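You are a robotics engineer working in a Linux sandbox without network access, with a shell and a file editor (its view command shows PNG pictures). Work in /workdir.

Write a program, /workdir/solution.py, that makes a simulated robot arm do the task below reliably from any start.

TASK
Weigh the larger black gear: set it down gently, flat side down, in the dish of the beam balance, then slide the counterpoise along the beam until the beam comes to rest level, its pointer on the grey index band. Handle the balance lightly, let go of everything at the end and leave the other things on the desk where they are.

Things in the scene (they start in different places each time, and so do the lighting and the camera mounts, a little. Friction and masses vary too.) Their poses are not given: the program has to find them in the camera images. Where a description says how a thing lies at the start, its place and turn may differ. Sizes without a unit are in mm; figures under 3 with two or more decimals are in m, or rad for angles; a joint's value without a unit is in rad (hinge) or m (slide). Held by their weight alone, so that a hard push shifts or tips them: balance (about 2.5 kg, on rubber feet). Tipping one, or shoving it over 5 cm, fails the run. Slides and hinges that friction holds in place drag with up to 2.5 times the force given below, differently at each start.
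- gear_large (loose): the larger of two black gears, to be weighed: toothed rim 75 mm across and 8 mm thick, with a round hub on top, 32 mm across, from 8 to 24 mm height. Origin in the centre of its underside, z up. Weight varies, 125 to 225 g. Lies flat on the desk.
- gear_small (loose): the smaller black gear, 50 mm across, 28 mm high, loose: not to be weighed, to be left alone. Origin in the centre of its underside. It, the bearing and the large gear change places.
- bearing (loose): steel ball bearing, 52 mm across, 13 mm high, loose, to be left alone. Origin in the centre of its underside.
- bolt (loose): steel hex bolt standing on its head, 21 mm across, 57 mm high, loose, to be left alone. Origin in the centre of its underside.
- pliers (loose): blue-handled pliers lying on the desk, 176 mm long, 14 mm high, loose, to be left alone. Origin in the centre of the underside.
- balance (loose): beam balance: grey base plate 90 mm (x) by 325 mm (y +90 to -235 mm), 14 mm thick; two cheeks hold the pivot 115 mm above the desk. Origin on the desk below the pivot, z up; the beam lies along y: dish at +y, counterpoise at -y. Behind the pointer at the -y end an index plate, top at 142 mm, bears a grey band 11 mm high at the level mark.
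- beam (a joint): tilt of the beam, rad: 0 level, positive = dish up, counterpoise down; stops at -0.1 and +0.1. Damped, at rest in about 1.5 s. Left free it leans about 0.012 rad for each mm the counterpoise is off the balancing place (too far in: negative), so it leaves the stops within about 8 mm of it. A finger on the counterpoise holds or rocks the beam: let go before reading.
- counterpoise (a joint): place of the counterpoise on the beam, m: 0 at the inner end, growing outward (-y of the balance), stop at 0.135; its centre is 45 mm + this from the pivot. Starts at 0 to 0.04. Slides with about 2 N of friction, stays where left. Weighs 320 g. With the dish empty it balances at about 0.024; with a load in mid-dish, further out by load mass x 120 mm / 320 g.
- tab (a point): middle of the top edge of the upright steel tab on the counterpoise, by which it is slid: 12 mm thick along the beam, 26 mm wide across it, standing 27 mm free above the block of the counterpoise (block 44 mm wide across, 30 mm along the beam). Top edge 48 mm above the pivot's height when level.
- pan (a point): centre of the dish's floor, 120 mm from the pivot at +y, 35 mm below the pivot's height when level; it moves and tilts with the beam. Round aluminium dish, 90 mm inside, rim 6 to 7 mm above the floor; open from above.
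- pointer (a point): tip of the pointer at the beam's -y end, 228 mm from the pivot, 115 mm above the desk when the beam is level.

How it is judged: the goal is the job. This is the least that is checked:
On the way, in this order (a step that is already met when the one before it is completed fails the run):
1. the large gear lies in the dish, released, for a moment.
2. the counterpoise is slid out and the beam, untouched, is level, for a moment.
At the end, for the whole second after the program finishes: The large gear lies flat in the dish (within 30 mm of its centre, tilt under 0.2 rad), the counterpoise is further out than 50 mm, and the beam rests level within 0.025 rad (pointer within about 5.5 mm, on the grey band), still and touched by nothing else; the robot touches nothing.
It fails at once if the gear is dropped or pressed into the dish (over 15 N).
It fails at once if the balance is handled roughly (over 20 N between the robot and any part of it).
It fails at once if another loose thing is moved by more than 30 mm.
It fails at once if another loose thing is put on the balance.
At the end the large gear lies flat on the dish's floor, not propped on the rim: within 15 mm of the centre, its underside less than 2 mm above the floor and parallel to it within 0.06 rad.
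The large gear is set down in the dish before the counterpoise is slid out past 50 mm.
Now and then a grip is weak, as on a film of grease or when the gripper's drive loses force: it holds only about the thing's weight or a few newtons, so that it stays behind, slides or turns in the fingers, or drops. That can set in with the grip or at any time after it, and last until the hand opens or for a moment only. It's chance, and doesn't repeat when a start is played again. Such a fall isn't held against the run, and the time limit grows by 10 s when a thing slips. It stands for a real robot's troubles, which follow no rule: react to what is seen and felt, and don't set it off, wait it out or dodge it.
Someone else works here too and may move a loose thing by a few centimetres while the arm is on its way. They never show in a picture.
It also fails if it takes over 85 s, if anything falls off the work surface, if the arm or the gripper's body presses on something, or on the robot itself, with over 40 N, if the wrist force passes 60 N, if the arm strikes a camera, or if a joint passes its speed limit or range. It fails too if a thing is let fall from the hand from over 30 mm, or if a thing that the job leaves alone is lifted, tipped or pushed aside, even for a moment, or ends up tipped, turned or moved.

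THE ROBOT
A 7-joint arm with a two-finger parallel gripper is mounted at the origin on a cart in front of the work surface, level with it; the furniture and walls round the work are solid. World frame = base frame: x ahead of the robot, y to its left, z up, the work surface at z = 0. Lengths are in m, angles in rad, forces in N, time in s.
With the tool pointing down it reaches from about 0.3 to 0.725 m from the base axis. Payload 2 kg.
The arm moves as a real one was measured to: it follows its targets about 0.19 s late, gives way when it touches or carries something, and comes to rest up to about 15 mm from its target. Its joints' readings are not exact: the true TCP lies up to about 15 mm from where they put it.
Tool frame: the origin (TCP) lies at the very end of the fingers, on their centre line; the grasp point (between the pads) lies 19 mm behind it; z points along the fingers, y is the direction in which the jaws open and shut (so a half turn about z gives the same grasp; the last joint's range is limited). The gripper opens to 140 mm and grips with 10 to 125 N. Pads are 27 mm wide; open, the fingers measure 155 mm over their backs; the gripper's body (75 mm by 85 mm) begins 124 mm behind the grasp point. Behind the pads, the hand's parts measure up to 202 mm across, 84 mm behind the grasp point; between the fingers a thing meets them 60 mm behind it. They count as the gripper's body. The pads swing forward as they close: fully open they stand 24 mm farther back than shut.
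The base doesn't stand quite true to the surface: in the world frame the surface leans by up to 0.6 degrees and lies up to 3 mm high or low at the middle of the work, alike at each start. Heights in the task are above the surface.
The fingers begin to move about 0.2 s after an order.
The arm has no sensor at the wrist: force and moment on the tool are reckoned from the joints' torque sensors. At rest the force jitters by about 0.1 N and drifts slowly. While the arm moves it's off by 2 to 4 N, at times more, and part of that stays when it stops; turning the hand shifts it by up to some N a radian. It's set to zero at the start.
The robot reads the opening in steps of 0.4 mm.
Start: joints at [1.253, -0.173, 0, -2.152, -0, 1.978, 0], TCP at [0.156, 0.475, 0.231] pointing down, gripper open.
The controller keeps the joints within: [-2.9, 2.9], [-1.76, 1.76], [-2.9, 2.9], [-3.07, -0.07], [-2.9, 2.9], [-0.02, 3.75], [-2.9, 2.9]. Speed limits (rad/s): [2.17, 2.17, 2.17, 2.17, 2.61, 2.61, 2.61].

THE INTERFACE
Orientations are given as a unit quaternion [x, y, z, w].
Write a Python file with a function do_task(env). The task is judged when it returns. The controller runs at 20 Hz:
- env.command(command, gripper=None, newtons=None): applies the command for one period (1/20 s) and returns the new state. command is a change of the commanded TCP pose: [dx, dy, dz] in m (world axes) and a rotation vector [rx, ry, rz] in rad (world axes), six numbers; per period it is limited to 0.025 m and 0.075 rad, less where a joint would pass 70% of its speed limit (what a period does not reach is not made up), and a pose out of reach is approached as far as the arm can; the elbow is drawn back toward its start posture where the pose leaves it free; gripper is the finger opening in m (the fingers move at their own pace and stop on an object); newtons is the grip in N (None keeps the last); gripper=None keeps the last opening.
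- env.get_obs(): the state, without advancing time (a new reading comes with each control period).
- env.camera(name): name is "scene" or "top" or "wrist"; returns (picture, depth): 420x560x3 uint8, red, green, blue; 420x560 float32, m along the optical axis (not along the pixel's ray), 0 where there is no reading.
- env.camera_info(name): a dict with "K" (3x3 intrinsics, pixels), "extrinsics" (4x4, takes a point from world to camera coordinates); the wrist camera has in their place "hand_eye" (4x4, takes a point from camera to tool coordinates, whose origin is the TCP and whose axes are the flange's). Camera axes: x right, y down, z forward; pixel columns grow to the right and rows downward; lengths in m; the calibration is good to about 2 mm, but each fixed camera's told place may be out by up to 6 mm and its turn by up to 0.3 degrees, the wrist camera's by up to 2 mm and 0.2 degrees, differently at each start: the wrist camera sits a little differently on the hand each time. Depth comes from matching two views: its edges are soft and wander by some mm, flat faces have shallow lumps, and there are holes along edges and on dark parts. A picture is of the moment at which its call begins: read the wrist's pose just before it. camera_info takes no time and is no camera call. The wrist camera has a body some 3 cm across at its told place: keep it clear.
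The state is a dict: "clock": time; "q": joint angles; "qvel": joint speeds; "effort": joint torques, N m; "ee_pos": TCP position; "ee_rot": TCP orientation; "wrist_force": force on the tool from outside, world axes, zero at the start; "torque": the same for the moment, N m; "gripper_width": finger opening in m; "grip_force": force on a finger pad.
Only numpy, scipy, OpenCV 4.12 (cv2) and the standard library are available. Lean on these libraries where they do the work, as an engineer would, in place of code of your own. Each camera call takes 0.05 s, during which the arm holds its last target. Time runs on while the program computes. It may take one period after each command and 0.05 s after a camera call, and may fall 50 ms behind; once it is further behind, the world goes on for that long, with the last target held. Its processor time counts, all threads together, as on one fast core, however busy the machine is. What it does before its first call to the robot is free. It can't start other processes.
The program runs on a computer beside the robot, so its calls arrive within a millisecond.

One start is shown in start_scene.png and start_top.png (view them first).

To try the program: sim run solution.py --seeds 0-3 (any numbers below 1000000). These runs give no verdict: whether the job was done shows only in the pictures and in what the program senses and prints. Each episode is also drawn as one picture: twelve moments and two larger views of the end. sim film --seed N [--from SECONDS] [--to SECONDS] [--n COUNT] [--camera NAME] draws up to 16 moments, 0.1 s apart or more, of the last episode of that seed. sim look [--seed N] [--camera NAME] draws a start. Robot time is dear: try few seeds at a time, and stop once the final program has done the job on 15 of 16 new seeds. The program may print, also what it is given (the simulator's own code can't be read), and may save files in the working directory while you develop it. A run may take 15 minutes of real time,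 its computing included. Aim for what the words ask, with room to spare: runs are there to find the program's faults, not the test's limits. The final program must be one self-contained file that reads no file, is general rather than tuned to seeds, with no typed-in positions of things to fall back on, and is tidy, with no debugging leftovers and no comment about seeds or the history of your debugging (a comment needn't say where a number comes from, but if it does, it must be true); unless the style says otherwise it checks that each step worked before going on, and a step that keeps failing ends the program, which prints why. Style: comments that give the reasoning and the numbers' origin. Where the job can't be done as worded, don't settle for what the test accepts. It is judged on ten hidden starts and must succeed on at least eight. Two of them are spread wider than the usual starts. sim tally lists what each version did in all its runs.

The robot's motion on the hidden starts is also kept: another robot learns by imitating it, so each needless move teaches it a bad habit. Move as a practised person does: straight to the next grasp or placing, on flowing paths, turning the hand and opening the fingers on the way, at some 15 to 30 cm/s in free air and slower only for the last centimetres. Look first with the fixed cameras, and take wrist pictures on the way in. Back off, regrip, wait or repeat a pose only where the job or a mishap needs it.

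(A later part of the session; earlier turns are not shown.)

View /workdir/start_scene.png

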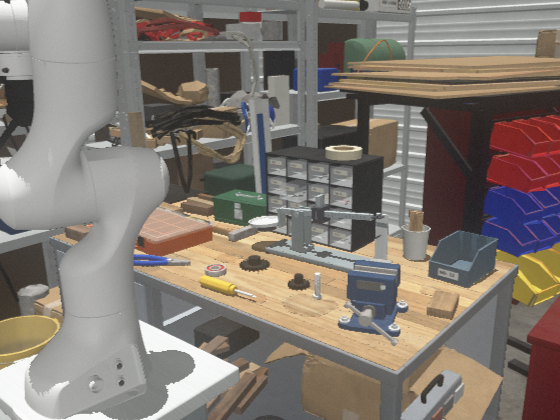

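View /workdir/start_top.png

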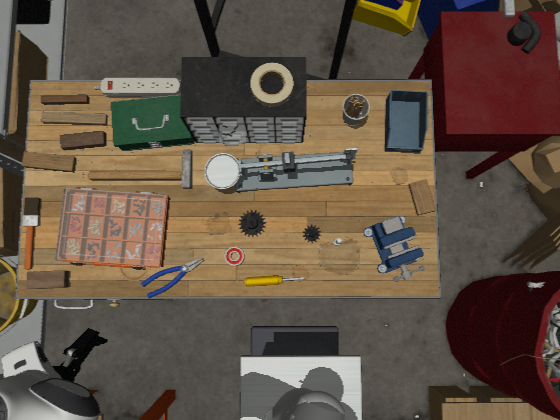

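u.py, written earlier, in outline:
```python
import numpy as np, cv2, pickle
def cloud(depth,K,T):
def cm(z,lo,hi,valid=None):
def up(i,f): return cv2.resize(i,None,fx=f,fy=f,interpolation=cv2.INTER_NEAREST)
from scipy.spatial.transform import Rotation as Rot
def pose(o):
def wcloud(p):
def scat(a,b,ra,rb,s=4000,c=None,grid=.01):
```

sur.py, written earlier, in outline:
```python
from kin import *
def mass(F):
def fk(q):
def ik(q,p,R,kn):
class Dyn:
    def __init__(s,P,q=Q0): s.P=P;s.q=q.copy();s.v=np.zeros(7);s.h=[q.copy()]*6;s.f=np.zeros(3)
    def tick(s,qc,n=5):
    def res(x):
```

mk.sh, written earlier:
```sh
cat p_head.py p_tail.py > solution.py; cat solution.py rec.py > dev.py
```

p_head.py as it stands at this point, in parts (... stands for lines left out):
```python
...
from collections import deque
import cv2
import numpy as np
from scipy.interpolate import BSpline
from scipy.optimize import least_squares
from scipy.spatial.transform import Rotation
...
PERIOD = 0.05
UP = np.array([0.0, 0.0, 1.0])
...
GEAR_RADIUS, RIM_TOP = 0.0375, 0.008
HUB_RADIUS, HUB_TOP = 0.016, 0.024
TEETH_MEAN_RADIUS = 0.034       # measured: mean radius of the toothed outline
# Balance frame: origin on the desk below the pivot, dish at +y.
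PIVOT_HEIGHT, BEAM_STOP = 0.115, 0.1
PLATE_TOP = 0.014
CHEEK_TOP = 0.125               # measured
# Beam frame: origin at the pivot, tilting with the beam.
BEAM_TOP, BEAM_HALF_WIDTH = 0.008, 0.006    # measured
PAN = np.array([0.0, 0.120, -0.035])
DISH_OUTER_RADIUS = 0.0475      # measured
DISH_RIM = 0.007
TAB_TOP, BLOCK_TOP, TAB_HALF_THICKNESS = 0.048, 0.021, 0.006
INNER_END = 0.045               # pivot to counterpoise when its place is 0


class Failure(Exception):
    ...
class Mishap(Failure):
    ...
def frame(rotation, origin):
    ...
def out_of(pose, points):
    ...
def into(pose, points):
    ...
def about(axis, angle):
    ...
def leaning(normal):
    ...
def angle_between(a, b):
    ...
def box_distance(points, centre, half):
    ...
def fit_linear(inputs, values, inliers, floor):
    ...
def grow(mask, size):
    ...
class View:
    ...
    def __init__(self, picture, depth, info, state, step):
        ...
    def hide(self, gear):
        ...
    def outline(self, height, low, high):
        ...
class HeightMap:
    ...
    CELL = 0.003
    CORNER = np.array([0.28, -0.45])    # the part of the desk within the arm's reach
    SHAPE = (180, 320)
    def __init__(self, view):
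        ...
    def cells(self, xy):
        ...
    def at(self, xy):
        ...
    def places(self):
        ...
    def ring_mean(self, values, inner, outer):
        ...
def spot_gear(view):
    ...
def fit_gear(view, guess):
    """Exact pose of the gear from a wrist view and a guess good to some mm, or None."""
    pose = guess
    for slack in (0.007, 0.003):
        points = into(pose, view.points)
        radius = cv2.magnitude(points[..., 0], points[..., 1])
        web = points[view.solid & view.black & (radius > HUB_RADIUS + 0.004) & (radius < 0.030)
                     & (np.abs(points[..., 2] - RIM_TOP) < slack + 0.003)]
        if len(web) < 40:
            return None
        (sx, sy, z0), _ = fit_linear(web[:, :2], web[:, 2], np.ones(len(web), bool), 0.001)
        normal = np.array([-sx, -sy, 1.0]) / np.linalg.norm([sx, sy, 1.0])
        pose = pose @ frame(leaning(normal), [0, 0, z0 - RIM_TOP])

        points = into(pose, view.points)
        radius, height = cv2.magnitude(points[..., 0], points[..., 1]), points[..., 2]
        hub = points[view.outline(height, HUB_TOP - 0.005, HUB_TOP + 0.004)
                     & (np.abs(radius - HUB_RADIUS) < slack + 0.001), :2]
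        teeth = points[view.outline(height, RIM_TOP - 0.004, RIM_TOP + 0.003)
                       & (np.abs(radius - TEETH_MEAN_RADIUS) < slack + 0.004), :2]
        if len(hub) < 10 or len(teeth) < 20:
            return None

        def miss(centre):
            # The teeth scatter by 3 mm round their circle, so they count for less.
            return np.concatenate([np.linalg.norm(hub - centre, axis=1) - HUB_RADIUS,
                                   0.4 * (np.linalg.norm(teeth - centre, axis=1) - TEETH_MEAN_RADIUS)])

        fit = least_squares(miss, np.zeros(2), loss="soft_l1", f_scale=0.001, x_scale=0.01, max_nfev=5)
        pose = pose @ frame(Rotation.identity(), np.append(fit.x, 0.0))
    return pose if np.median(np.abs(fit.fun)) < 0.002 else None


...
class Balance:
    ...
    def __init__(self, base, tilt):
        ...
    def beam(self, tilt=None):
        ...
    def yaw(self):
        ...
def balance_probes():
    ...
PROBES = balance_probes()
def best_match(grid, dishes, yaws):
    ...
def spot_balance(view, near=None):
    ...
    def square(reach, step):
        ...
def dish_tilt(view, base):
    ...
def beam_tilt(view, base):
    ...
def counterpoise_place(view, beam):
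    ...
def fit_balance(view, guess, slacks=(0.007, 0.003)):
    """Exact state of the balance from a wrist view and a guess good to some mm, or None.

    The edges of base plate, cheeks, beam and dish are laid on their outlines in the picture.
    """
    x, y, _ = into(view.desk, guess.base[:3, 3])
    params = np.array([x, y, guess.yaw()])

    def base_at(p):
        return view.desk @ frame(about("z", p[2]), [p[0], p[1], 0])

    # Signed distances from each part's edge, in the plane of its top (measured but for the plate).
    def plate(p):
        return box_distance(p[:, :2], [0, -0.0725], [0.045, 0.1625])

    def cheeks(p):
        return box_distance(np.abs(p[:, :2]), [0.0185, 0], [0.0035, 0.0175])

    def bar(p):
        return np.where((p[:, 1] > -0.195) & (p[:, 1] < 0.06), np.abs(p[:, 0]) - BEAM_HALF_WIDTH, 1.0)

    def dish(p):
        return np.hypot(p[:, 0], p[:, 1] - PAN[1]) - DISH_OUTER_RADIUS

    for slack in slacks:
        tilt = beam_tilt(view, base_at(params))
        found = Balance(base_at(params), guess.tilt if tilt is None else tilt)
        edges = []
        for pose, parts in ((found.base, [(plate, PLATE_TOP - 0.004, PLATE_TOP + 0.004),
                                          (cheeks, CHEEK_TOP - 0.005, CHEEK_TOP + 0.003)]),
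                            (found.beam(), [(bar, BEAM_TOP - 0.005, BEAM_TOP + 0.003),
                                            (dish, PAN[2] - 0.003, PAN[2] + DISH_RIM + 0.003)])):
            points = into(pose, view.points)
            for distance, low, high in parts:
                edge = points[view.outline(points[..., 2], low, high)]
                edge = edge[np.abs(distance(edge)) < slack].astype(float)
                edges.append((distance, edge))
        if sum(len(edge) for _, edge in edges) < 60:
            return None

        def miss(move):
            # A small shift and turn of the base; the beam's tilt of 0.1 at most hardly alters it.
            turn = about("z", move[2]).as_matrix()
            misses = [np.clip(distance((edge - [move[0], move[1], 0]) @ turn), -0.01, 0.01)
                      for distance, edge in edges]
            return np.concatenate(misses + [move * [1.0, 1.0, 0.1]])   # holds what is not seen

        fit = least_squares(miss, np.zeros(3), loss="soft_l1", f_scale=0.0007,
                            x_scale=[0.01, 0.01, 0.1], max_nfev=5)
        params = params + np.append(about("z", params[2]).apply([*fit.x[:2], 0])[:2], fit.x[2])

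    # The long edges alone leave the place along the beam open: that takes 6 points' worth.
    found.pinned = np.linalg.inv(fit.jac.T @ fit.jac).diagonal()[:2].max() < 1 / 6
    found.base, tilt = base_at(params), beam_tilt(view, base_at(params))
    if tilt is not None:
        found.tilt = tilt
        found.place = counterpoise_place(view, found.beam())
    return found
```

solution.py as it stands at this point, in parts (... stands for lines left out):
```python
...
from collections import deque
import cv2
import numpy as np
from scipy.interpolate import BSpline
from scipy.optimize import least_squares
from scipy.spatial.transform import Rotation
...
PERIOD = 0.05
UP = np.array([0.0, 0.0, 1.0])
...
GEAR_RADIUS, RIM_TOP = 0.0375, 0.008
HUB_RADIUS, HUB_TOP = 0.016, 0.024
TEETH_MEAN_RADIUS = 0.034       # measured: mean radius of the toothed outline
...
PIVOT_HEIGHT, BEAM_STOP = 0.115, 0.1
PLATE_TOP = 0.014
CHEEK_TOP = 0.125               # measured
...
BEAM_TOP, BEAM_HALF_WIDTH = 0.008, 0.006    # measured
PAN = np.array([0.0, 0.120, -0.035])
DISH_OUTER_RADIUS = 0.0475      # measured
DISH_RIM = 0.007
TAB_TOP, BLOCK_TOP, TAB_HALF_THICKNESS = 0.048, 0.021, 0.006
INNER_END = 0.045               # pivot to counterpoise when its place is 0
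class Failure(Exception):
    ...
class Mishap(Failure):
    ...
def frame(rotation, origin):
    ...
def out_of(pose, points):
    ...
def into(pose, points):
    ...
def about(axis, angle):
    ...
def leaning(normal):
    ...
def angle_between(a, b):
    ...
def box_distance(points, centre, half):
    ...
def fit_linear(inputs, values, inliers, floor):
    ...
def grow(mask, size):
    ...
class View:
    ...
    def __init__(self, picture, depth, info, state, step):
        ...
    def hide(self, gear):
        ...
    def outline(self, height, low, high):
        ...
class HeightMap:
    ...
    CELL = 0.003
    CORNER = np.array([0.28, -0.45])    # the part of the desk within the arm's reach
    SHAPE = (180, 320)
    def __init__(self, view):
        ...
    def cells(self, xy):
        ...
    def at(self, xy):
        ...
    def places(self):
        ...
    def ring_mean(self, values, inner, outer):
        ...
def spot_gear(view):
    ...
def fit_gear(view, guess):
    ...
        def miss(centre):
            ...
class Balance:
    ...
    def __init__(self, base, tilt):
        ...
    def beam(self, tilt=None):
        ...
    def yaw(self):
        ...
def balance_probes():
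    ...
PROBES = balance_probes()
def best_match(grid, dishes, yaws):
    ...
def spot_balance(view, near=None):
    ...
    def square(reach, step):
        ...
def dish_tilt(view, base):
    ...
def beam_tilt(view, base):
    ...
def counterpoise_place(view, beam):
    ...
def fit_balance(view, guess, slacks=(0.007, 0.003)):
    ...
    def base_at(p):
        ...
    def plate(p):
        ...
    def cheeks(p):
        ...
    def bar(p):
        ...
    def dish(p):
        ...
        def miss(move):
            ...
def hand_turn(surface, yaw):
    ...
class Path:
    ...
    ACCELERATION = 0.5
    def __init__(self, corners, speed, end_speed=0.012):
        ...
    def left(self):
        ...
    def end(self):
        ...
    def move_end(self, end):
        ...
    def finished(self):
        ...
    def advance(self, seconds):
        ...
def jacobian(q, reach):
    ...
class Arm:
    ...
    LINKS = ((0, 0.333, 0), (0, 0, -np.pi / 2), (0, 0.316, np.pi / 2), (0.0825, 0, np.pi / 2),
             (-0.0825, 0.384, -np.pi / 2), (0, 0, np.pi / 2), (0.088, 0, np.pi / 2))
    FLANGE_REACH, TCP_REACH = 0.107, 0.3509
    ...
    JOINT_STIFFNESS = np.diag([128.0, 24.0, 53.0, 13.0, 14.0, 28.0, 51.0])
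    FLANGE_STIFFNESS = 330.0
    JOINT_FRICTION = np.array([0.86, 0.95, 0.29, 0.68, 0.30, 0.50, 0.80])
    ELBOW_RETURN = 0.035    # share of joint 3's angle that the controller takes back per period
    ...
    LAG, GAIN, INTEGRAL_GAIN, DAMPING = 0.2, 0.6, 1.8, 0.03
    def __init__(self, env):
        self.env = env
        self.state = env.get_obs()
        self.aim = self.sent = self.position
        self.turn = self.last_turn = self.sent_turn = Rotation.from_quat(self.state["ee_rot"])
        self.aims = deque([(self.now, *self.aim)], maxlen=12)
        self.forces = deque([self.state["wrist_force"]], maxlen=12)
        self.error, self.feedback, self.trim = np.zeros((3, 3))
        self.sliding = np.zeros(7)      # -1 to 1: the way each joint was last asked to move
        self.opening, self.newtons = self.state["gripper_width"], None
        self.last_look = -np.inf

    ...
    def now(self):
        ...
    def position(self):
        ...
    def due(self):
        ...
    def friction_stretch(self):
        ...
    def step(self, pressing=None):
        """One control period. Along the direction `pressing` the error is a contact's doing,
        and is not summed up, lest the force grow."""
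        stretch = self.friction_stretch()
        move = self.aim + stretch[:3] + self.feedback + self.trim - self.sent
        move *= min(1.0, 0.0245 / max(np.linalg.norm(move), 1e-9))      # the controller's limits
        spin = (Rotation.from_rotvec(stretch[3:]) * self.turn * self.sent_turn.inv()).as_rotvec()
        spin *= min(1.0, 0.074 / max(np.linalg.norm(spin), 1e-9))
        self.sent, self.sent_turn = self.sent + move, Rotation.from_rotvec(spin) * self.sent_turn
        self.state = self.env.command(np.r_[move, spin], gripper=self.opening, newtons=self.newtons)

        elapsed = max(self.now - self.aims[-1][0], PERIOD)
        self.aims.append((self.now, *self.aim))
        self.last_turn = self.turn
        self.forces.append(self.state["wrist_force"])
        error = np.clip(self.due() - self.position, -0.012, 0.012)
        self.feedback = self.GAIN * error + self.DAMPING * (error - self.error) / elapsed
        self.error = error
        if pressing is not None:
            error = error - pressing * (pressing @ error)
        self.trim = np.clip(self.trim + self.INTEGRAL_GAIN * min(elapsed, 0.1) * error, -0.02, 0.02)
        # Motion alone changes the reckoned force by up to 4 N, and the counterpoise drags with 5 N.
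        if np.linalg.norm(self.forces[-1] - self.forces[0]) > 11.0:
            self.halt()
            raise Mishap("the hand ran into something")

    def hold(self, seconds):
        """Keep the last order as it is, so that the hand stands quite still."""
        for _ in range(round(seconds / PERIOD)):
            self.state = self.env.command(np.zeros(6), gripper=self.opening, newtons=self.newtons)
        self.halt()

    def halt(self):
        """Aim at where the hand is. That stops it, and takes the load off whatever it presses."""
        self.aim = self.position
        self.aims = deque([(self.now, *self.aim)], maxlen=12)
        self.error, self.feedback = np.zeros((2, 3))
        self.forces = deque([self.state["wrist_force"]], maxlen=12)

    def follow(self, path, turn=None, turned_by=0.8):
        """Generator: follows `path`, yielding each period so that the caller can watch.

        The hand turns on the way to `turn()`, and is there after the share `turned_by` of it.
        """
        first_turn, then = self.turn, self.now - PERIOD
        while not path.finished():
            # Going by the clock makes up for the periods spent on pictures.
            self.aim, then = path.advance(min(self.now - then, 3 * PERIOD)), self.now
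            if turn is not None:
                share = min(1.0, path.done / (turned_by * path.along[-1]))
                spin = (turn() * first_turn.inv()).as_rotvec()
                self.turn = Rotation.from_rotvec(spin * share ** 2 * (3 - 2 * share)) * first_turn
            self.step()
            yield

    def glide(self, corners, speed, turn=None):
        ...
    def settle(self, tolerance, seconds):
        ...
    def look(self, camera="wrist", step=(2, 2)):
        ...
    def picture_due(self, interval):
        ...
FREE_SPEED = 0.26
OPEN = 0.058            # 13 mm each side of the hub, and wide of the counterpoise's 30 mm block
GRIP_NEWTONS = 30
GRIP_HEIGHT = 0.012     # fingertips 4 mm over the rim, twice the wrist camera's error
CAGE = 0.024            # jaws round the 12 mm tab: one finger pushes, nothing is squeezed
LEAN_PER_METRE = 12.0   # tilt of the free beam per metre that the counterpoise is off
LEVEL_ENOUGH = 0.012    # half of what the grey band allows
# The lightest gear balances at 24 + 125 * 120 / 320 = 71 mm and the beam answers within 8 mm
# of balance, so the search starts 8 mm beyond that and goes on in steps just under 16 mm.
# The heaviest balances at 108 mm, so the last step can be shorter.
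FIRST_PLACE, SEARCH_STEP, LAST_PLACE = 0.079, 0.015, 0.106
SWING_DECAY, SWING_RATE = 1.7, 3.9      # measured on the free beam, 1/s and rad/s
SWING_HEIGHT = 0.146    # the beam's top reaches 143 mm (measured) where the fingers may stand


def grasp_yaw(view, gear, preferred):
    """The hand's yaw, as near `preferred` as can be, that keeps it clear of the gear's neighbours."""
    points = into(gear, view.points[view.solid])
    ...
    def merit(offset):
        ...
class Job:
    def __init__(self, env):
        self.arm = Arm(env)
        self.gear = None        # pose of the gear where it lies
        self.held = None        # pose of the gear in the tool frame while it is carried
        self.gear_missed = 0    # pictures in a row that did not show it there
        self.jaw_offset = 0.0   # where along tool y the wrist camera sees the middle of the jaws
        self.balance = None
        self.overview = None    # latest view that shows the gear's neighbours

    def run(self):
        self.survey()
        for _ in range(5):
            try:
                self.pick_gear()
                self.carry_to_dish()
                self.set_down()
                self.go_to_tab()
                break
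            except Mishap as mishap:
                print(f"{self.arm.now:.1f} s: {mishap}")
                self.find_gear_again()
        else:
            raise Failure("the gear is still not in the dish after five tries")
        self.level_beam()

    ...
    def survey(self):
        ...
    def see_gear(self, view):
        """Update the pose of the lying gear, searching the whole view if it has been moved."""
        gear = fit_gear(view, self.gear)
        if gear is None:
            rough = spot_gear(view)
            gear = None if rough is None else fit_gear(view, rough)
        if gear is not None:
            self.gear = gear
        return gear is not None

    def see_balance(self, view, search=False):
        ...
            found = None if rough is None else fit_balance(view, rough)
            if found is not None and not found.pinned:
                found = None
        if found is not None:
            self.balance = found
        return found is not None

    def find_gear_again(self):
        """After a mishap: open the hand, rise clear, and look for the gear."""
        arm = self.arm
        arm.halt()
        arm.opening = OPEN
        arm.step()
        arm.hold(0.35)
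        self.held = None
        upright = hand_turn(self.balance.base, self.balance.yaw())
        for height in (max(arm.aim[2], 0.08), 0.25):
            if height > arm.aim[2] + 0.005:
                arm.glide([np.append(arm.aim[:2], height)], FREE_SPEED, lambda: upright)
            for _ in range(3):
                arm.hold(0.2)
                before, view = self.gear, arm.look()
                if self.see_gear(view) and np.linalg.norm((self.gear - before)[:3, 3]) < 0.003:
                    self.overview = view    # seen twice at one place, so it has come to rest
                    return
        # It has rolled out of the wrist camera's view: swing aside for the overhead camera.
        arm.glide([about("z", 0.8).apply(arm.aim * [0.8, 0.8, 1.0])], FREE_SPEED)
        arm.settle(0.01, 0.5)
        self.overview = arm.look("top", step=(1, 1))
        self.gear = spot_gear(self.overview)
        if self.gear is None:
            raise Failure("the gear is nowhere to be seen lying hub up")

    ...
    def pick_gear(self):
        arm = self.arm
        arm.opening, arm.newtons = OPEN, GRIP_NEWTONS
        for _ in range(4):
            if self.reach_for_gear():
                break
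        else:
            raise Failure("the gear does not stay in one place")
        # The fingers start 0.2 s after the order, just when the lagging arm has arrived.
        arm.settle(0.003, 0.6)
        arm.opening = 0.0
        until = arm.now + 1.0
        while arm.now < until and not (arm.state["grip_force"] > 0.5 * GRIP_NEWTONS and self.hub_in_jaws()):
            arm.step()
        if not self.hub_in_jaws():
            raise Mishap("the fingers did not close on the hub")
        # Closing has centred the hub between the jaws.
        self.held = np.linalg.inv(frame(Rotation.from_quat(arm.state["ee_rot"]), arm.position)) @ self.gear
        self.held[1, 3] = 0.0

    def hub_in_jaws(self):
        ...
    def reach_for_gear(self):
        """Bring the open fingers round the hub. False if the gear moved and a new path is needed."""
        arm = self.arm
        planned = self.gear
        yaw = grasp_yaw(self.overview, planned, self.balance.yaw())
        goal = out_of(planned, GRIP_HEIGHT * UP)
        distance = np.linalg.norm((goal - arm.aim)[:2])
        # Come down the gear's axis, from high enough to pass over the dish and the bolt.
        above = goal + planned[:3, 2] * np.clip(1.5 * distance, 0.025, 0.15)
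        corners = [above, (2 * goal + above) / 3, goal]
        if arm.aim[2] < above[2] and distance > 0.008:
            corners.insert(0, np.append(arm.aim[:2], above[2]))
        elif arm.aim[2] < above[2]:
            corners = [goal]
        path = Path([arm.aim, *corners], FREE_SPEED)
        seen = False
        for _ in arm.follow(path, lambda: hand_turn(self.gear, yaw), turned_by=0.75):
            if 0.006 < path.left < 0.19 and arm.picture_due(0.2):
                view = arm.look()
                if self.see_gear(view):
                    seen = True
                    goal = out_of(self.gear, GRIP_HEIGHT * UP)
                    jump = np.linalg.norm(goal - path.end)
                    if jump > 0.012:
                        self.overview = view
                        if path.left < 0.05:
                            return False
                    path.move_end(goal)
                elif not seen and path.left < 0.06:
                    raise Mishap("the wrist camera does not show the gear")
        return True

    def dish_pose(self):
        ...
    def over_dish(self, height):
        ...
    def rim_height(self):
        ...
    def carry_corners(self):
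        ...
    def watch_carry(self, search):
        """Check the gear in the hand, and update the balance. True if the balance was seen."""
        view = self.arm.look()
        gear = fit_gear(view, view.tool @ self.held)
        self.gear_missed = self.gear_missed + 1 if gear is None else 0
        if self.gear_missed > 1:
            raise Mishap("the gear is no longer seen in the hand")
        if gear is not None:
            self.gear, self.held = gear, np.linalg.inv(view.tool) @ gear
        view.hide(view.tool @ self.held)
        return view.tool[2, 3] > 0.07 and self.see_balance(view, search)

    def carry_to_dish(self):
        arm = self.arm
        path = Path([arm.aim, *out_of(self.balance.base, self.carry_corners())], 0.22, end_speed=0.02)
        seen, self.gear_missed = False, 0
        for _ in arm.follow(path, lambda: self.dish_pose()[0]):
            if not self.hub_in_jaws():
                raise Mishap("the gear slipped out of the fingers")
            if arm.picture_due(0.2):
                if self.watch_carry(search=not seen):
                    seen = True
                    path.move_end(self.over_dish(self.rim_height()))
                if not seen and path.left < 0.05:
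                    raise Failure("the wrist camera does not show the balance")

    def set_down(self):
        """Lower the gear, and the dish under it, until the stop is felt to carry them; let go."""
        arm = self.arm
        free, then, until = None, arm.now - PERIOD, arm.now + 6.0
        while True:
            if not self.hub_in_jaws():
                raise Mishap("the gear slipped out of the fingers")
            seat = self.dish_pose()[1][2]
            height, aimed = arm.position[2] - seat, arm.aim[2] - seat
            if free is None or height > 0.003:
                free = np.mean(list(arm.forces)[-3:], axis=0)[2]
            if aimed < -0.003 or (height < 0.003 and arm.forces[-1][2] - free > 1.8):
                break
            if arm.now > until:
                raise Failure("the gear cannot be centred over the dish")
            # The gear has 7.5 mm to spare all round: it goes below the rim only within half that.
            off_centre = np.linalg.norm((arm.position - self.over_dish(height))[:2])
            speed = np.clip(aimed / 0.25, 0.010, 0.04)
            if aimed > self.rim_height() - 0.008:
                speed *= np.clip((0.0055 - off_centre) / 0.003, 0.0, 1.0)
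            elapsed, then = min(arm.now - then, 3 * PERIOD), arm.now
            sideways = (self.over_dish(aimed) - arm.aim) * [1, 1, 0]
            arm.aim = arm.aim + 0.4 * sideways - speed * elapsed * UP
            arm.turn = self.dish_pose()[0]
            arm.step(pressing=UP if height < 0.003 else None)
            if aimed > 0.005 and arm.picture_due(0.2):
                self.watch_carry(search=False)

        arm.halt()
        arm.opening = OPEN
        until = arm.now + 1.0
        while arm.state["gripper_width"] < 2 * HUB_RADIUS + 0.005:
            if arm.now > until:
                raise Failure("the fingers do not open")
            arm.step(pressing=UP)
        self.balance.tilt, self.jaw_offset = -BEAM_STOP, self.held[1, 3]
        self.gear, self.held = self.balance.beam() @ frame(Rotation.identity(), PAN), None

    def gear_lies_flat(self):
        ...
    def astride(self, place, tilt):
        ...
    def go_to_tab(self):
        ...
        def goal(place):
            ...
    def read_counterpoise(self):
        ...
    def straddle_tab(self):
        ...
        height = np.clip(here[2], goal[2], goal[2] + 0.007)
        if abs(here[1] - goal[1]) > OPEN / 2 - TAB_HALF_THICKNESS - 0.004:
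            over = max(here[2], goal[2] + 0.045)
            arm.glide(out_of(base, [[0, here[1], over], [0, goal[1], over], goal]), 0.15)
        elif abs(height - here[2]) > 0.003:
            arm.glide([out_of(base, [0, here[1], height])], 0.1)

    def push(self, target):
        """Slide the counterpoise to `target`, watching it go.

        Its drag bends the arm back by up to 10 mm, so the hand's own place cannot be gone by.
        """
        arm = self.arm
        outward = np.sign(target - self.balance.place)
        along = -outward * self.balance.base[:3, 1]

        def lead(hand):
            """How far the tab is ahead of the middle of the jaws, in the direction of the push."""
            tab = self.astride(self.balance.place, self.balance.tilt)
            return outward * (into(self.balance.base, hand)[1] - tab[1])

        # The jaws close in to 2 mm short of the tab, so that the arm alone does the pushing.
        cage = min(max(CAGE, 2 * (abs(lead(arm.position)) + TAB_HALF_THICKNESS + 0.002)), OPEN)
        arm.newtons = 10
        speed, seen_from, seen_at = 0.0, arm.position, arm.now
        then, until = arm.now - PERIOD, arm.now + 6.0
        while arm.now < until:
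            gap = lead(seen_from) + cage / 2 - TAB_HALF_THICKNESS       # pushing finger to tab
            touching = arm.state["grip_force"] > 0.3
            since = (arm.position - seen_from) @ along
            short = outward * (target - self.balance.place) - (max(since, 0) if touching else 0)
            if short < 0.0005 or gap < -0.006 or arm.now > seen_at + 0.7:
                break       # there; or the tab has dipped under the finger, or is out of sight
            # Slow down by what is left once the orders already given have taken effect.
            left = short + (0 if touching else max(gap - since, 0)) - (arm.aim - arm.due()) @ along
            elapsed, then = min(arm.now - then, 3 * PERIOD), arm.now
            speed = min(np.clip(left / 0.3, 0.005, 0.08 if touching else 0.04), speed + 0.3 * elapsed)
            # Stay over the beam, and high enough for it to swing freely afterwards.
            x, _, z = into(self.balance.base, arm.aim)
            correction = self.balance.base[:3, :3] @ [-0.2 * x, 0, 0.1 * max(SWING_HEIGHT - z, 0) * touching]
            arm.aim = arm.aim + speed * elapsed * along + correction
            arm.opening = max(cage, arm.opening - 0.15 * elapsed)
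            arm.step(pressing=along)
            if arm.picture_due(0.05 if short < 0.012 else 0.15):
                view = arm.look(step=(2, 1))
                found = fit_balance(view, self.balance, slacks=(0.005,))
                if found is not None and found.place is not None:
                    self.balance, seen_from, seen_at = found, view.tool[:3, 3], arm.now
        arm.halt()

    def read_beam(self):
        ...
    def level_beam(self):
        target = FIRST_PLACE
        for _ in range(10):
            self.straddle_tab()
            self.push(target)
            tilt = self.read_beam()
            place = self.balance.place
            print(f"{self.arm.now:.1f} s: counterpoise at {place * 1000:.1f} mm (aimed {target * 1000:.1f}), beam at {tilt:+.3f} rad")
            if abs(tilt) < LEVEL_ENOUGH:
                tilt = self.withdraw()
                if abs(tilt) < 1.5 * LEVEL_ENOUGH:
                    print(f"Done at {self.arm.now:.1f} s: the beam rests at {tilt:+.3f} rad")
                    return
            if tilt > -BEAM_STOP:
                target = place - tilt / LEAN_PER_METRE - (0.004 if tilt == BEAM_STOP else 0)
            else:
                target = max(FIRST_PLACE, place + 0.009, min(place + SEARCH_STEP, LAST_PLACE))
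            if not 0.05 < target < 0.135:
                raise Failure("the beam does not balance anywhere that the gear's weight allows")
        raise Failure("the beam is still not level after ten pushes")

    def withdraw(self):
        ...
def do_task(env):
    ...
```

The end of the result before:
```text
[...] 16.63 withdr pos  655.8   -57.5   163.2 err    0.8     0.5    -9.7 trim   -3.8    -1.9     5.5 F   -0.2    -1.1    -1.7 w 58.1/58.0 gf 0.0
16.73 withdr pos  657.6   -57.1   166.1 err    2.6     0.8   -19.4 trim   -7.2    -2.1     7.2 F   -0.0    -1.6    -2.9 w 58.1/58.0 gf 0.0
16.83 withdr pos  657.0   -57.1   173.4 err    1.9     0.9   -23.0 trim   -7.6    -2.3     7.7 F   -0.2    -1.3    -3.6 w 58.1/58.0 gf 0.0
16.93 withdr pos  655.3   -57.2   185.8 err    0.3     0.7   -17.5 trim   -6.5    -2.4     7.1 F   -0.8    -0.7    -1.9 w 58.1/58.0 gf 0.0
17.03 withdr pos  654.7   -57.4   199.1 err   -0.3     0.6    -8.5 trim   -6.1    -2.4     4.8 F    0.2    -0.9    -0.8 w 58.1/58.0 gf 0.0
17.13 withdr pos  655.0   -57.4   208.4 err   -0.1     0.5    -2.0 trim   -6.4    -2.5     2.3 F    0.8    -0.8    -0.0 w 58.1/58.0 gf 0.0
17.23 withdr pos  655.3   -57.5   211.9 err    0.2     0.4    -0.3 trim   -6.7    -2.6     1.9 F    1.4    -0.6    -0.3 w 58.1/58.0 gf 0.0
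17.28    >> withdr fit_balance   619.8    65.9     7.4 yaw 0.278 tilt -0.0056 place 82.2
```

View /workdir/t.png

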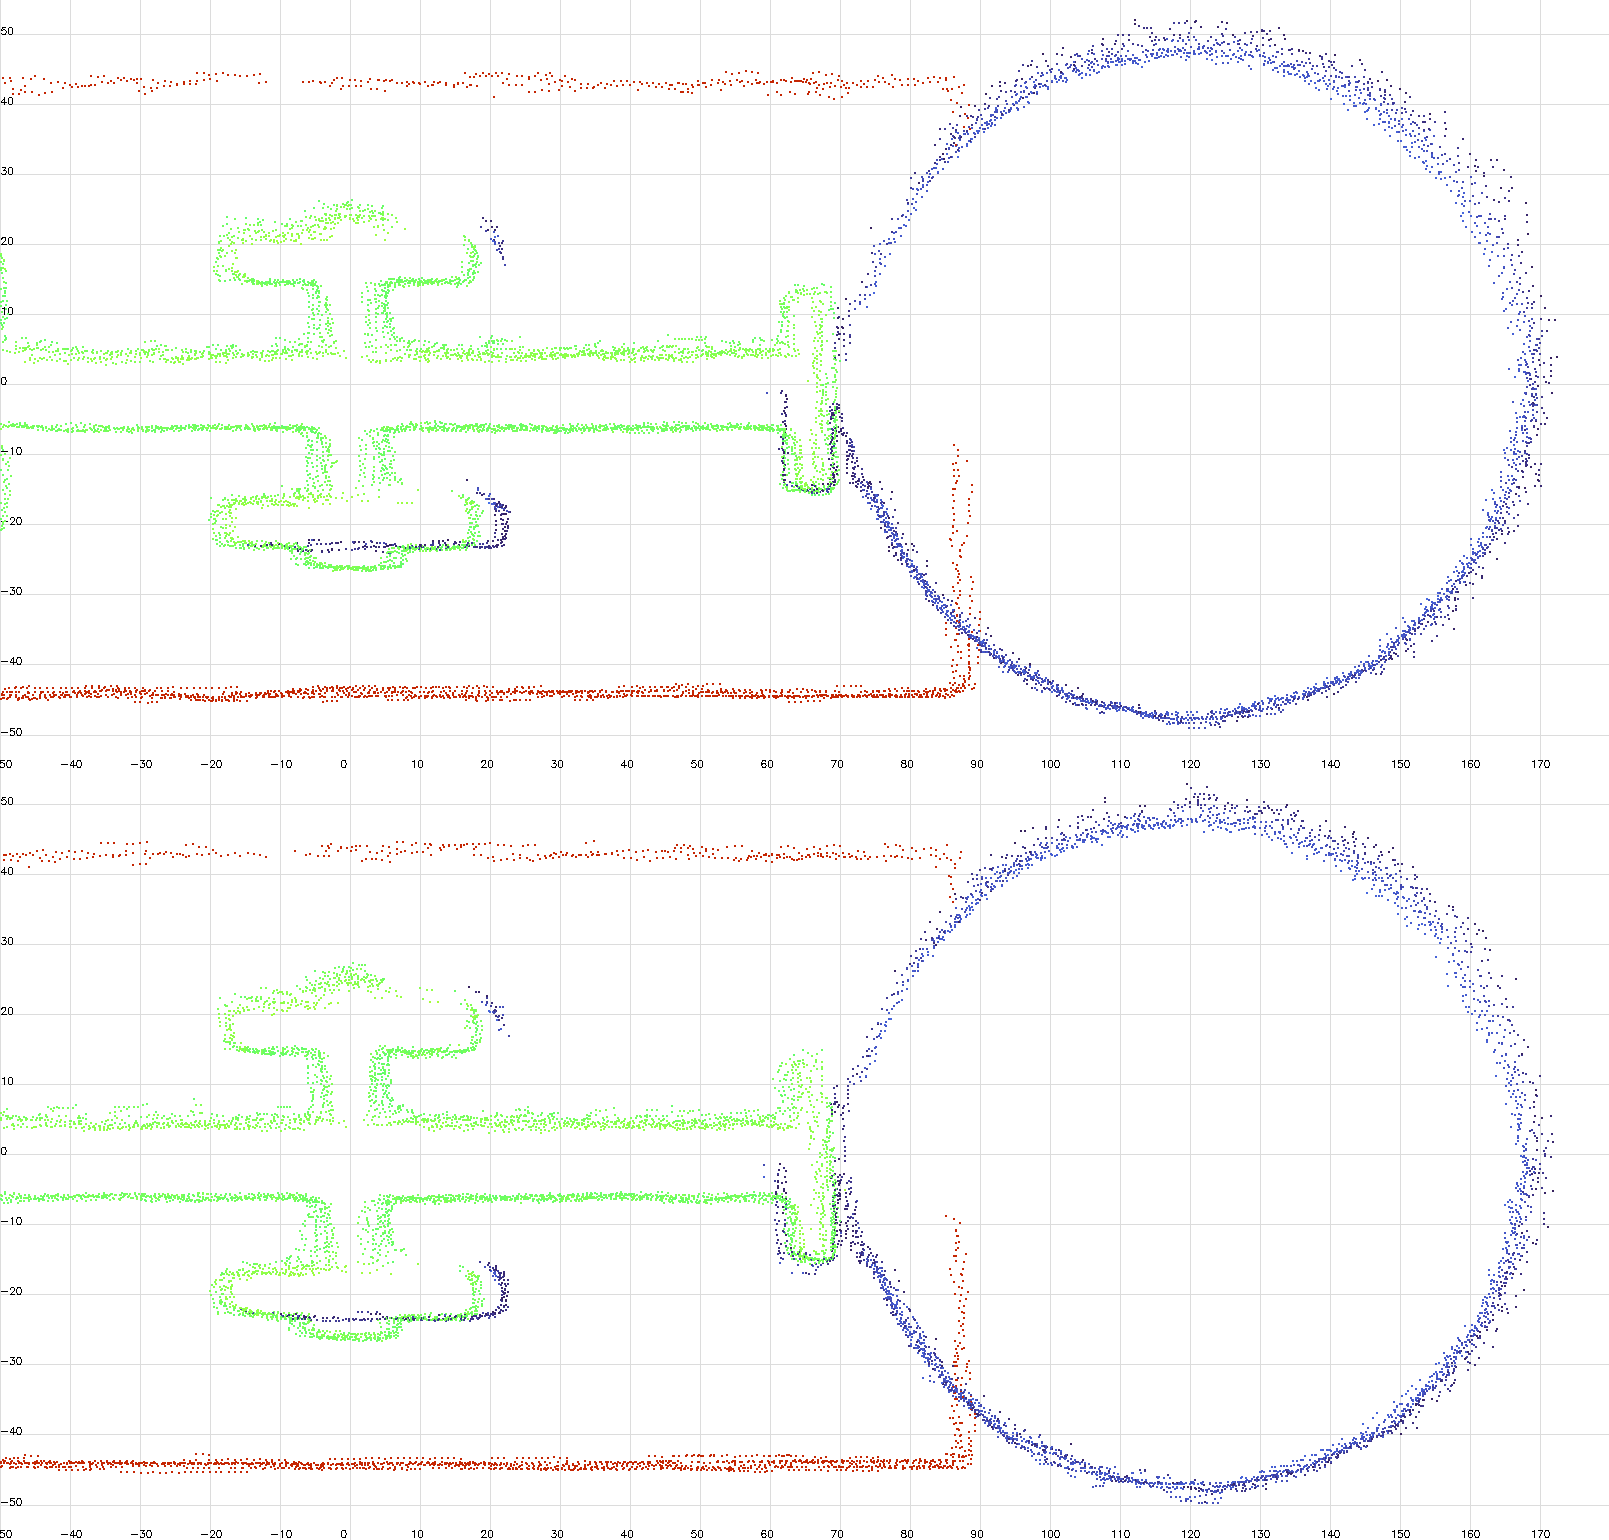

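```bash
cd /workdir; python3 - <<'E'
s=open('p_head.py').read()
s=s.replace("DISH_OUTER_RADIUS = 0.0475 ","DISH_OUTER_RADIUS = 0.048  ")
s=s.replace("# Signed distances from each part's edge, in the plane of its top (measured but for the plate).","# Signed distances from each part's outline as the camera shows it (measured; the soft\n    # edges take about 1.4 mm off each side of the base plate).")
s=s.replace("[0.045, 0.1625]","[0.0437, 0.161]")
s=s.replace('''        return np.where((p[:, 1] > -0.195) & (p[:, 1] < 0.06), np.abs(p[:, 0]) - BEAM_HALF_WIDTH, 1.0)
''','''        hanger = box_distance(p[:, :2], [0, 0.0657], [0.0145, 0.0035])
        beam = box_distance(p[:, :2], [0, -0.069], [BEAM_HALF_WIDTH, 0.135])
        return np.where(p[:, 1] > -0.195, np.minimum(hanger, beam), 1.0)
''')
a=s.index("    # The long edges alone");b=s.index("    found.base, tilt =")
s=s[:a]+'''    # The long edges alone leave the place along the beam open. It is fixed if enough of the
    # points that fit would object to a shift along it.
    fitting, shifted = np.abs(miss(fit.x)), np.abs(miss(fit.x + [0, 0.004, 0]))
    found.pinned = np.sum((fitting < 0.0015) & (shifted > 0.0025)) >= 6
'''+s[b:]
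s=s.replace('''    pose = guess
    for slack in (0.007, 0.003):
        points = into(pose, view.points)
''','''    # Begin from the middle of the hub's top, which is found even if the gear has been nudged.
    points = into(guess, view.points)
    top = points[view.solid & view.black & (np.abs(points[..., 2] - HUB_TOP) < 0.006)
                 & (cv2.magnitude(points[..., 0], points[..., 1]) < GEAR_RADIUS)]
    if len(top) < 40:
        return None
    pose = guess @ frame(Rotation.identity(), np.median(top, axis=0) - HUB_TOP * UP)

    for slack in (0.007, 0.003):
        points = into(pose, view.points)
''')
s=s.replace('''    return pose if np.median(np.abs(fit.fun)) < 0.002 else None
''','''
    # A true fit has hub, and nothing else, in the middle, and the gear's web all round it.
    on_hub = np.abs(height[view.solid & (radius < HUB_RADIUS - 0.004)] - HUB_TOP) < 0.004
    on_web = np.abs(height[view.solid & (radius > 0.021) & (radius < 0.028)] - RIM_TOP) < 0.004
    true_fit = on_hub.sum() > 0.85 * len(on_hub) and on_web.sum() > 0.8 * len(on_web)
    return pose if true_fit and np.median(np.abs(fit.fun)) < 0.002 else None
''')
open('p_head.py','w').write(s)

s=open('p_tail.py').read()
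s=s.replace('''        if gear is not None:
            self.gear = gear
        return gear is not None
''','''        if gear is None:
            return False
        if angle_between(gear[:3, 2], view.desk[:3, 2]) < 0.06 and into(view.desk, gear[:3, 3])[2] < 0.003:
            gear[:3, :3] = view.desk[:3, :3]    # it lies flat, and the desk's slope is better known
        self.gear = gear
        return True
''')
s=s.replace("stretch = self.friction_stretch()","stretch = self.stretch = self.friction_stretch()")
s=s.replace("        self.sliding = np.zeros(7) ","        self.stretch = np.zeros(6)\n        self.sliding = np.zeros(7) ")
s=s.replace('''newtons=self.newtons)
        self.halt()
''','''newtons=self.newtons)
        self.halt()
        self.trim = self.sent - self.aim - self.stretch[:3]     # so that it goes on without a jerk
''')
s=s.replace('''                self.turn = Rotation.from_rotvec(spin * share ** 2 * (3 - 2 * share)) * first_turn
''','''                self.turn_toward(Rotation.from_rotvec(spin * share ** 2 * (3 - 2 * share)) * first_turn)
''').replace('''    def follow(self''','''    def turn_toward(self, turn):
        """Take part of the way to `turn`, so that the noise in pictures does not shake the hand."""
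        self.turn = Rotation.from_rotvec(0.35 * (turn * self.turn.inv()).as_rotvec()) * self.turn

    def follow(self''').replace("arm.turn = self.dish_pose()[0]","arm.turn_toward(self.dish_pose()[0])")
s=s.replace("def push(self, target):","def push(self, target, exact):").replace("self.push(target)","self.push(target, exact)").replace("        target = FIRST_PLACE\n","        target, exact = FIRST_PLACE, False\n")
s=s.replace("            if tilt > -BEAM_STOP:\n","            exact = abs(tilt) < BEAM_STOP\n            if tilt > -BEAM_STOP:\n")
s=s.replace('''            left = short + (0 if touching else max(gap - since, 0)) - (arm.aim - arm.due()) @ along
''','''            left = short + (0 if touching else max(gap - since, 0)) - (arm.aim - arm.due()) @ along
            left += GIVE * max(drag - force, 0)
''').replace("np.clip(left / 0.3, 0.005, 0.08 if touching else 0.04)","np.clip(left / 0.3, 0.006 if exact else 0.02, 0.08 if touching else 0.04)")
s=s.replace('''            touching = arm.state["grip_force"] > 0.3
''','''            force = arm.state["grip_force"]
            touching = force > 0.3
            if touching and outward * (self.balance.place - start) > 0.003:
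                self.drags.append(force)
''').replace('''        arm.newtons = 10
''','''        arm.newtons = 10
        arm.trim = arm.trim - along * (along @ arm.trim)
        start, drag = self.balance.place, np.median(self.drags or [0.0])
''').replace("        self.balance = None\n","        self.balance = None\n        self.drags = []         # readings of the force on the pad while the counterpoise slid\n")
s=s.replace("SWING_DECAY, SWING_RATE =","GIVE = 0.0025           # the arm gives some 4 mm per N read on the pad (measured); count on less\nSWING_DECAY, SWING_RATE =")
s=s.replace('''        arm.step()
        arm.hold(0.25)
        readings''','''        for _ in range(6):      # until the fingers are off the tab
            arm.step()
        readings''')
s=s.replace('''                if not seen and path.left < 0.05:
                    raise Failure("the wrist camera does not show the balance")
''','''                if not seen and path.left < 0.06:
                    self.find_balance_again()
                    seen = True
                    path.move_end(self.over_dish(self.rim_height()))
''').replace('''    def carry_to_dish''','''    def find_balance_again(self):
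        """Wait in front of the dish, where the view is best, for a picture that fixes the balance."""
        for _ in range(5):
            self.arm.settle(0.002, 0.2)
            if self.watch_carry(search=True):
                return
        raise Failure("the wrist camera does not show the balance")

    def carry_to_dish''')
open('p_tail.py','w').write(s)
E
sh mk.sh
cat > a11.py <<'E'
from u import *
import p_head as S,sys
for k in sys.argv[1:]:
  log,pics,ev=load(k);B=None
  for p in pics:
    t=p['obs']['clock'];E=[e for e in ev if abs(e[0]-t)<1e-6]
    if not E or E[0][1] in('push','read_beam','withdraw'):continue
    v=S.View(p['im'],p['d'],p['info'],p['obs'],(1,1) if p['n']=='top' else (2,2))
    if p['n']=='top': B=S.spot_balance(v);G=S.spot_gear(v);print(k,'top',B.base[:3,3],G[:3,3]);continue
    old=[e[3] for e in E if e[2]=='fit_gear'];s=''
    held=E[0][1] in('carry_to_dish','set_down')
    if old:
        g=S.fit_gear(v,G if E[0][1] in('pick_gear','find_gear_again') or old[-1] is None else old[-1]);s='gear %s / %s'%(None if old[-1] is None else old[-1][:3,3],None if g is None else g[:3,3])
        if g is not None:G=g
    if held:
        v.hide(G);b=S.spot_balance(v,B);f=b and S.fit_balance(v,b);s+=' bal %s'%(f and (S.out_of(f.base,[0,.12,0]),bool(f.pinned)),)
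    print('%.2f'%t,E[0][1][:6],s)
E
python3 a11.py 2 3 4
cat > sur2.py <<'E'
from sur import *
import multiprocessing as mp
from scipy.optimize import least_squares
def prep(k,tend,wt):
    log,_,_=load(k,False);log=[l for l in log if l['o']['clock']<tend]
    t=np.array([l['o']['clock'] for l in log]);tk=np.round((t-t[0])*20+1e-3).astype(int)+1;qm=np.array([l['o']['q'] for l in log])
    _,p,R,_=fk(Q0);q=Q0.copy();QC=[]
    for i,l in enumerate(log):
        p=p+l['c'][:3];R=Rot.from_rotvec(l['c'][3:]).as_matrix()@R;q=q.copy();q[2]=np.interp(tk[i]+4,tk,qm[:,2])
        for it in range(3):
            F,pp,RR,J=fk(q);idx=[0,1,3,4,5,6];q[idx]+=np.linalg.solve(J[:,idx],np.r_[p-pp,Rot.from_matrix(R@RR.T).as_rotvec()])
        QC.append(q)
    return log,tk,QC,wt
DS=[prep(3,3.6,0),prep(4,10.2,1.5)]
Pa=np.load('P.npy')
def res(x):
    out=[]
    for log,tk,QC,wt in DS:
        d=Dyn(Pa*np.exp(x));t=0;last=Q0
        for i,l in enumerate(log):
            o=l['o'];d.f=np.array([0,0,-wt*(o['grip_force']>10 and o['ee_pos'][2]>.022)])
            while t<tk[i]-1: d.tick(last,4);t+=1
            q=d.tick(QC[i],4);t+=1;last=QC[i];_,p,R,_=fk(q)
            out.append(np.r_[p-o['ee_pos'],.2*Rot.from_matrix(R@Rot.from_quat(o['ee_rot']).as_matrix().T).as_rotvec()]*(0.3 if l['ph']=='set_down' else 1))
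    return np.r_[np.ravel(out)*1e3,x*4]
if __name__=='__main__':
    print(res(0*Pa)[:-26].reshape(-1,6).std(0))
    with mp.get_context('fork').Pool(4) as pool:
        def jj(x):
            r=pool.map(res,[x]+[x+.02*e for e in np.eye(len(x))]);return (np.array(r[1:])-r[0]).T/.02
        f=least_squares(res,0*Pa,jj,max_nfev=15)
    P=Pa*np.exp(f.x);print(Pa);print(P);print(f.fun[:-26].reshape(-1,6).std(0));np.save('P2.npy',P)
E
OPENBLAS_NUM_THREADS=1 python3 sur2.py
```

```text
2 top [0.6044 0.128  0.0048] [0.46   0.042  0.0043]
2.14 pick_g gear None / None
2.39 pick_g gear None / None
2.65 pick_g gear [0.474  0.0299 0.0078] / [0.4737 0.0302 0.0078]
2.90 pick_g gear [0.4735 0.0304 0.0077] / [0.4735 0.0304 0.0077]
3.15 pick_g gear [0.4726 0.0307 0.0072] / [0.4726 0.0307 0.0072]
4.15 carry_ gear [0.4733 0.0299 0.007 ] / [0.4733 0.0299 0.007 ] bal None
4.40 carry_ gear [0.4733 0.029  0.0082] / [0.4733 0.029  0.0082] bal None
4.65 carry_ gear [0.4743 0.0278 0.0351] / [0.4743 0.0278 0.0351] bal None
4.90 carry_ gear [0.4798 0.0303 0.0836] / [0.4798 0.0303 0.0836] bal None
5.15 carry_ gear [0.4759 0.0393 0.0971] / [0.4759 0.0393 0.0971] bal None
5.40 carry_ gear [0.4899 0.0881 0.1123] / [0.4899 0.0881 0.1123] bal (array([0.6228, 0.2385, 0.0088]), True)
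5.65 carry_ gear [0.5039 0.1343 0.1093] / [0.5039 0.1343 0.1093] bal (array([0.6227, 0.2481, 0.0093]), False)
5.90 carry_ gear [0.5285 0.1798 0.1162] / [0.5285 0.1798 0.1162] bal (array([0.6236, 0.2377, 0.0092]), True)
6.15 carry_ gear [0.5583 0.2312 0.1149] / [0.5583 0.2312 0.1149] bal (array([0.6243, 0.2378, 0.0093]), True)
6.40 carry_ gear [0.5923 0.2382 0.1099] / [0.5923 0.2382 0.1099] bal (array([0.6244, 0.2364, 0.009 ]), True)
6.65 carry_ gear [0.6226 0.2348 0.1055] / [0.6226 0.2348 0.1055] bal (array([0.6254, 0.2355, 0.0087]), True)
6.90 set_do gear [0.6224 0.2344 0.0902] / [0.6224 0.2344 0.0902] bal (array([0.6255, 0.2355, 0.0088]), True)
7.15 set_do gear [0.6262 0.2323 0.0916] / [0.6262 0.2323 0.0916] bal (array([0.6253, 0.2354, 0.0086]), True)
8.40 go_to_ gear [0.624  0.2316 0.0769] / [0.624  0.2316 0.0769]
8.65 go_to_ 
8.90 go_to_ 
9.15 go_to_ 
9.40 go_to_ 
9.65 go_to_ 
9.90 go_to_ 
3 top [0.6332 0.038  0.0065] [0.472  0.15   0.0075]
1.82 pick_g gear None / None
2.07 pick_g gear None / None
2.32 pick_g gear [0.4721 0.1494 0.0065] / [0.4961 0.1388 0.0073]
2.57 pick_g gear [0.4721 0.1503 0.0058] / [0.4953 0.1388 0.0071]
2.82 pick_g gear [0.4728 0.151  0.0067] / [0.4953 0.1392 0.0072]
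5.27 find_g gear [0.4756 0.153  0.0062] / [0.4972 0.1491 0.0068]
5.52 find_g gear [0.4783 0.1535 0.0062] / [0.4973 0.149  0.0068]
5.77 pick_g gear [0.494  0.1499 0.0068] / [0.4973 0.1492 0.0069]
6.02 pick_g gear [0.4971 0.1487 0.0068] / [0.4971 0.1487 0.0068]
6.27 pick_g gear [0.4969 0.1489 0.0066] / [0.4969 0.1489 0.0066]
7.07 carry_ gear [0.4976 0.1493 0.0063] / [0.4976 0.1493 0.0063] bal None
7.32 carry_ gear [0.4974 0.1492 0.0072] / [0.4974 0.1492 0.0072] bal None
7.57 carry_ gear [0.4941 0.1475 0.0312] / [0.4941 0.1475 0.0312] bal None
7.82 carry_ gear [0.4992 0.1502 0.087 ] / [0.4992 0.1502 0.087 ] bal None
8.07 carry_ gear [0.5072 0.1474 0.1063] / [0.5072 0.1474 0.1063] bal (array([0.64  , 0.1539, 0.0089]), False)
8.32 carry_ gear [0.55   0.1525 0.1179] / [0.55   0.1525 0.1179] bal (array([0.6392, 0.1561, 0.0085]), True)
4 top [0.61   0.0704 0.0037] [0.49  0.222 0.004]
1.73 pick_g gear None / None
1.98 pick_g gear [0.4847 0.2511 0.0086] / [0.4847 0.2511 0.0086]
2.23 pick_g gear [0.486  0.2495 0.0082] / [0.486  0.2495 0.0082]
2.48 pick_g gear [0.4853 0.2498 0.0081] / [0.4853 0.2498 0.0081]
2.73 pick_g gear [0.4855 0.2508 0.0079] / [0.4855 0.2508 0.0079]
3.78 carry_ gear [0.485  0.2513 0.0076] / [0.485  0.2513 0.0076] bal None
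4.03 carry_ gear [0.4859 0.2506 0.0086] / [0.4859 0.2506 0.0086] bal None
4.28 carry_ gear [0.4854 0.2493 0.0332] / [0.4854 0.2493 0.0332] bal None
4.53 carry_ gear [0.4885 0.2534 0.0939] / [0.4885 0.2534 0.0939] bal (array([0.5912, 0.1936, 0.0097]), True)
4.78 carry_ gear [0.4985 0.2449 0.1264] / [0.4985 0.2449 0.1264] bal (array([0.5869, 0.2101, 0.0098]), False)
5.03 carry_ gear [0.5357 0.2283 0.1394] / [0.5357 0.2283 0.1394] bal (array([0.5929, 0.1908, 0.0098]), True)
5.28 carry_ gear [0.5796 0.1995 0.1344] / [0.5796 0.1995 0.1344] bal (array([0.592 , 0.1893, 0.0093]), True)
5.53 carry_ gear [0.5885 0.1934 0.1224] / [0.5885 0.1934 0.1224] bal (array([0.5922, 0.1884, 0.0092]), True)
5.78 set_do gear [0.5887 0.1946 0.1204] / [0.5887 0.1946 0.1204] bal (array([0.5922, 0.1884, 0.009 ]), True)
6.03 set_do gear [0.5899 0.1912 0.1165] / [0.5899 0.1912 0.1165] bal (array([0.592 , 0.1885, 0.009 ]), True)
6.28 set_do gear [0.5896 0.1922 0.104 ] / [0.5895 0.1923 0.104 ] bal (array([0.5921, 0.1887, 0.009 ]), True)
6.53 set_do gear [0.5895 0.1907 0.0955] / [0.5895 0.1907 0.0955] bal (array([0.5917, 0.1888, 0.0089]), True)
7.93 go_to_ gear [0.5909 0.1858 0.077 ] / [0.5909 0.1859 0.077 ]
8.18 go_to_ 
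8.43 go_to_ 
8.68 go_to_ 
8.93 go_to_ 
9.18 go_to_ 
9.43 go_to_ 
[1.4481 1.2269 1.0593 0.5985 0.5111 1.0498]
[128.1333  23.8947  52.6825  13.1232  14.2972  27.5666  50.6115  14.779    5.0947  10.1838   3.2339   1.5591   3.7204   7.3672   0.8575   0.9471   0.2884   0.6795   0.3026   0.5006   0.7957 331.0485
  38.4892   0.1782   0.045    0.203 ]
[113.8228  44.8723  28.7442  28.266   23.4249  28.2533  56.1729  12.5527   8.282    5.5284   6.021    3.0393   3.0341   7.8932   0.6291   1.2741   0.3491   0.9139   0.3872   0.4133   0.6935 408.0657
  34.7115   0.0995   0.0733   0.1825]
[1.0731 0.8127 0.8074 0.4671 0.6278 0.911 ]
```

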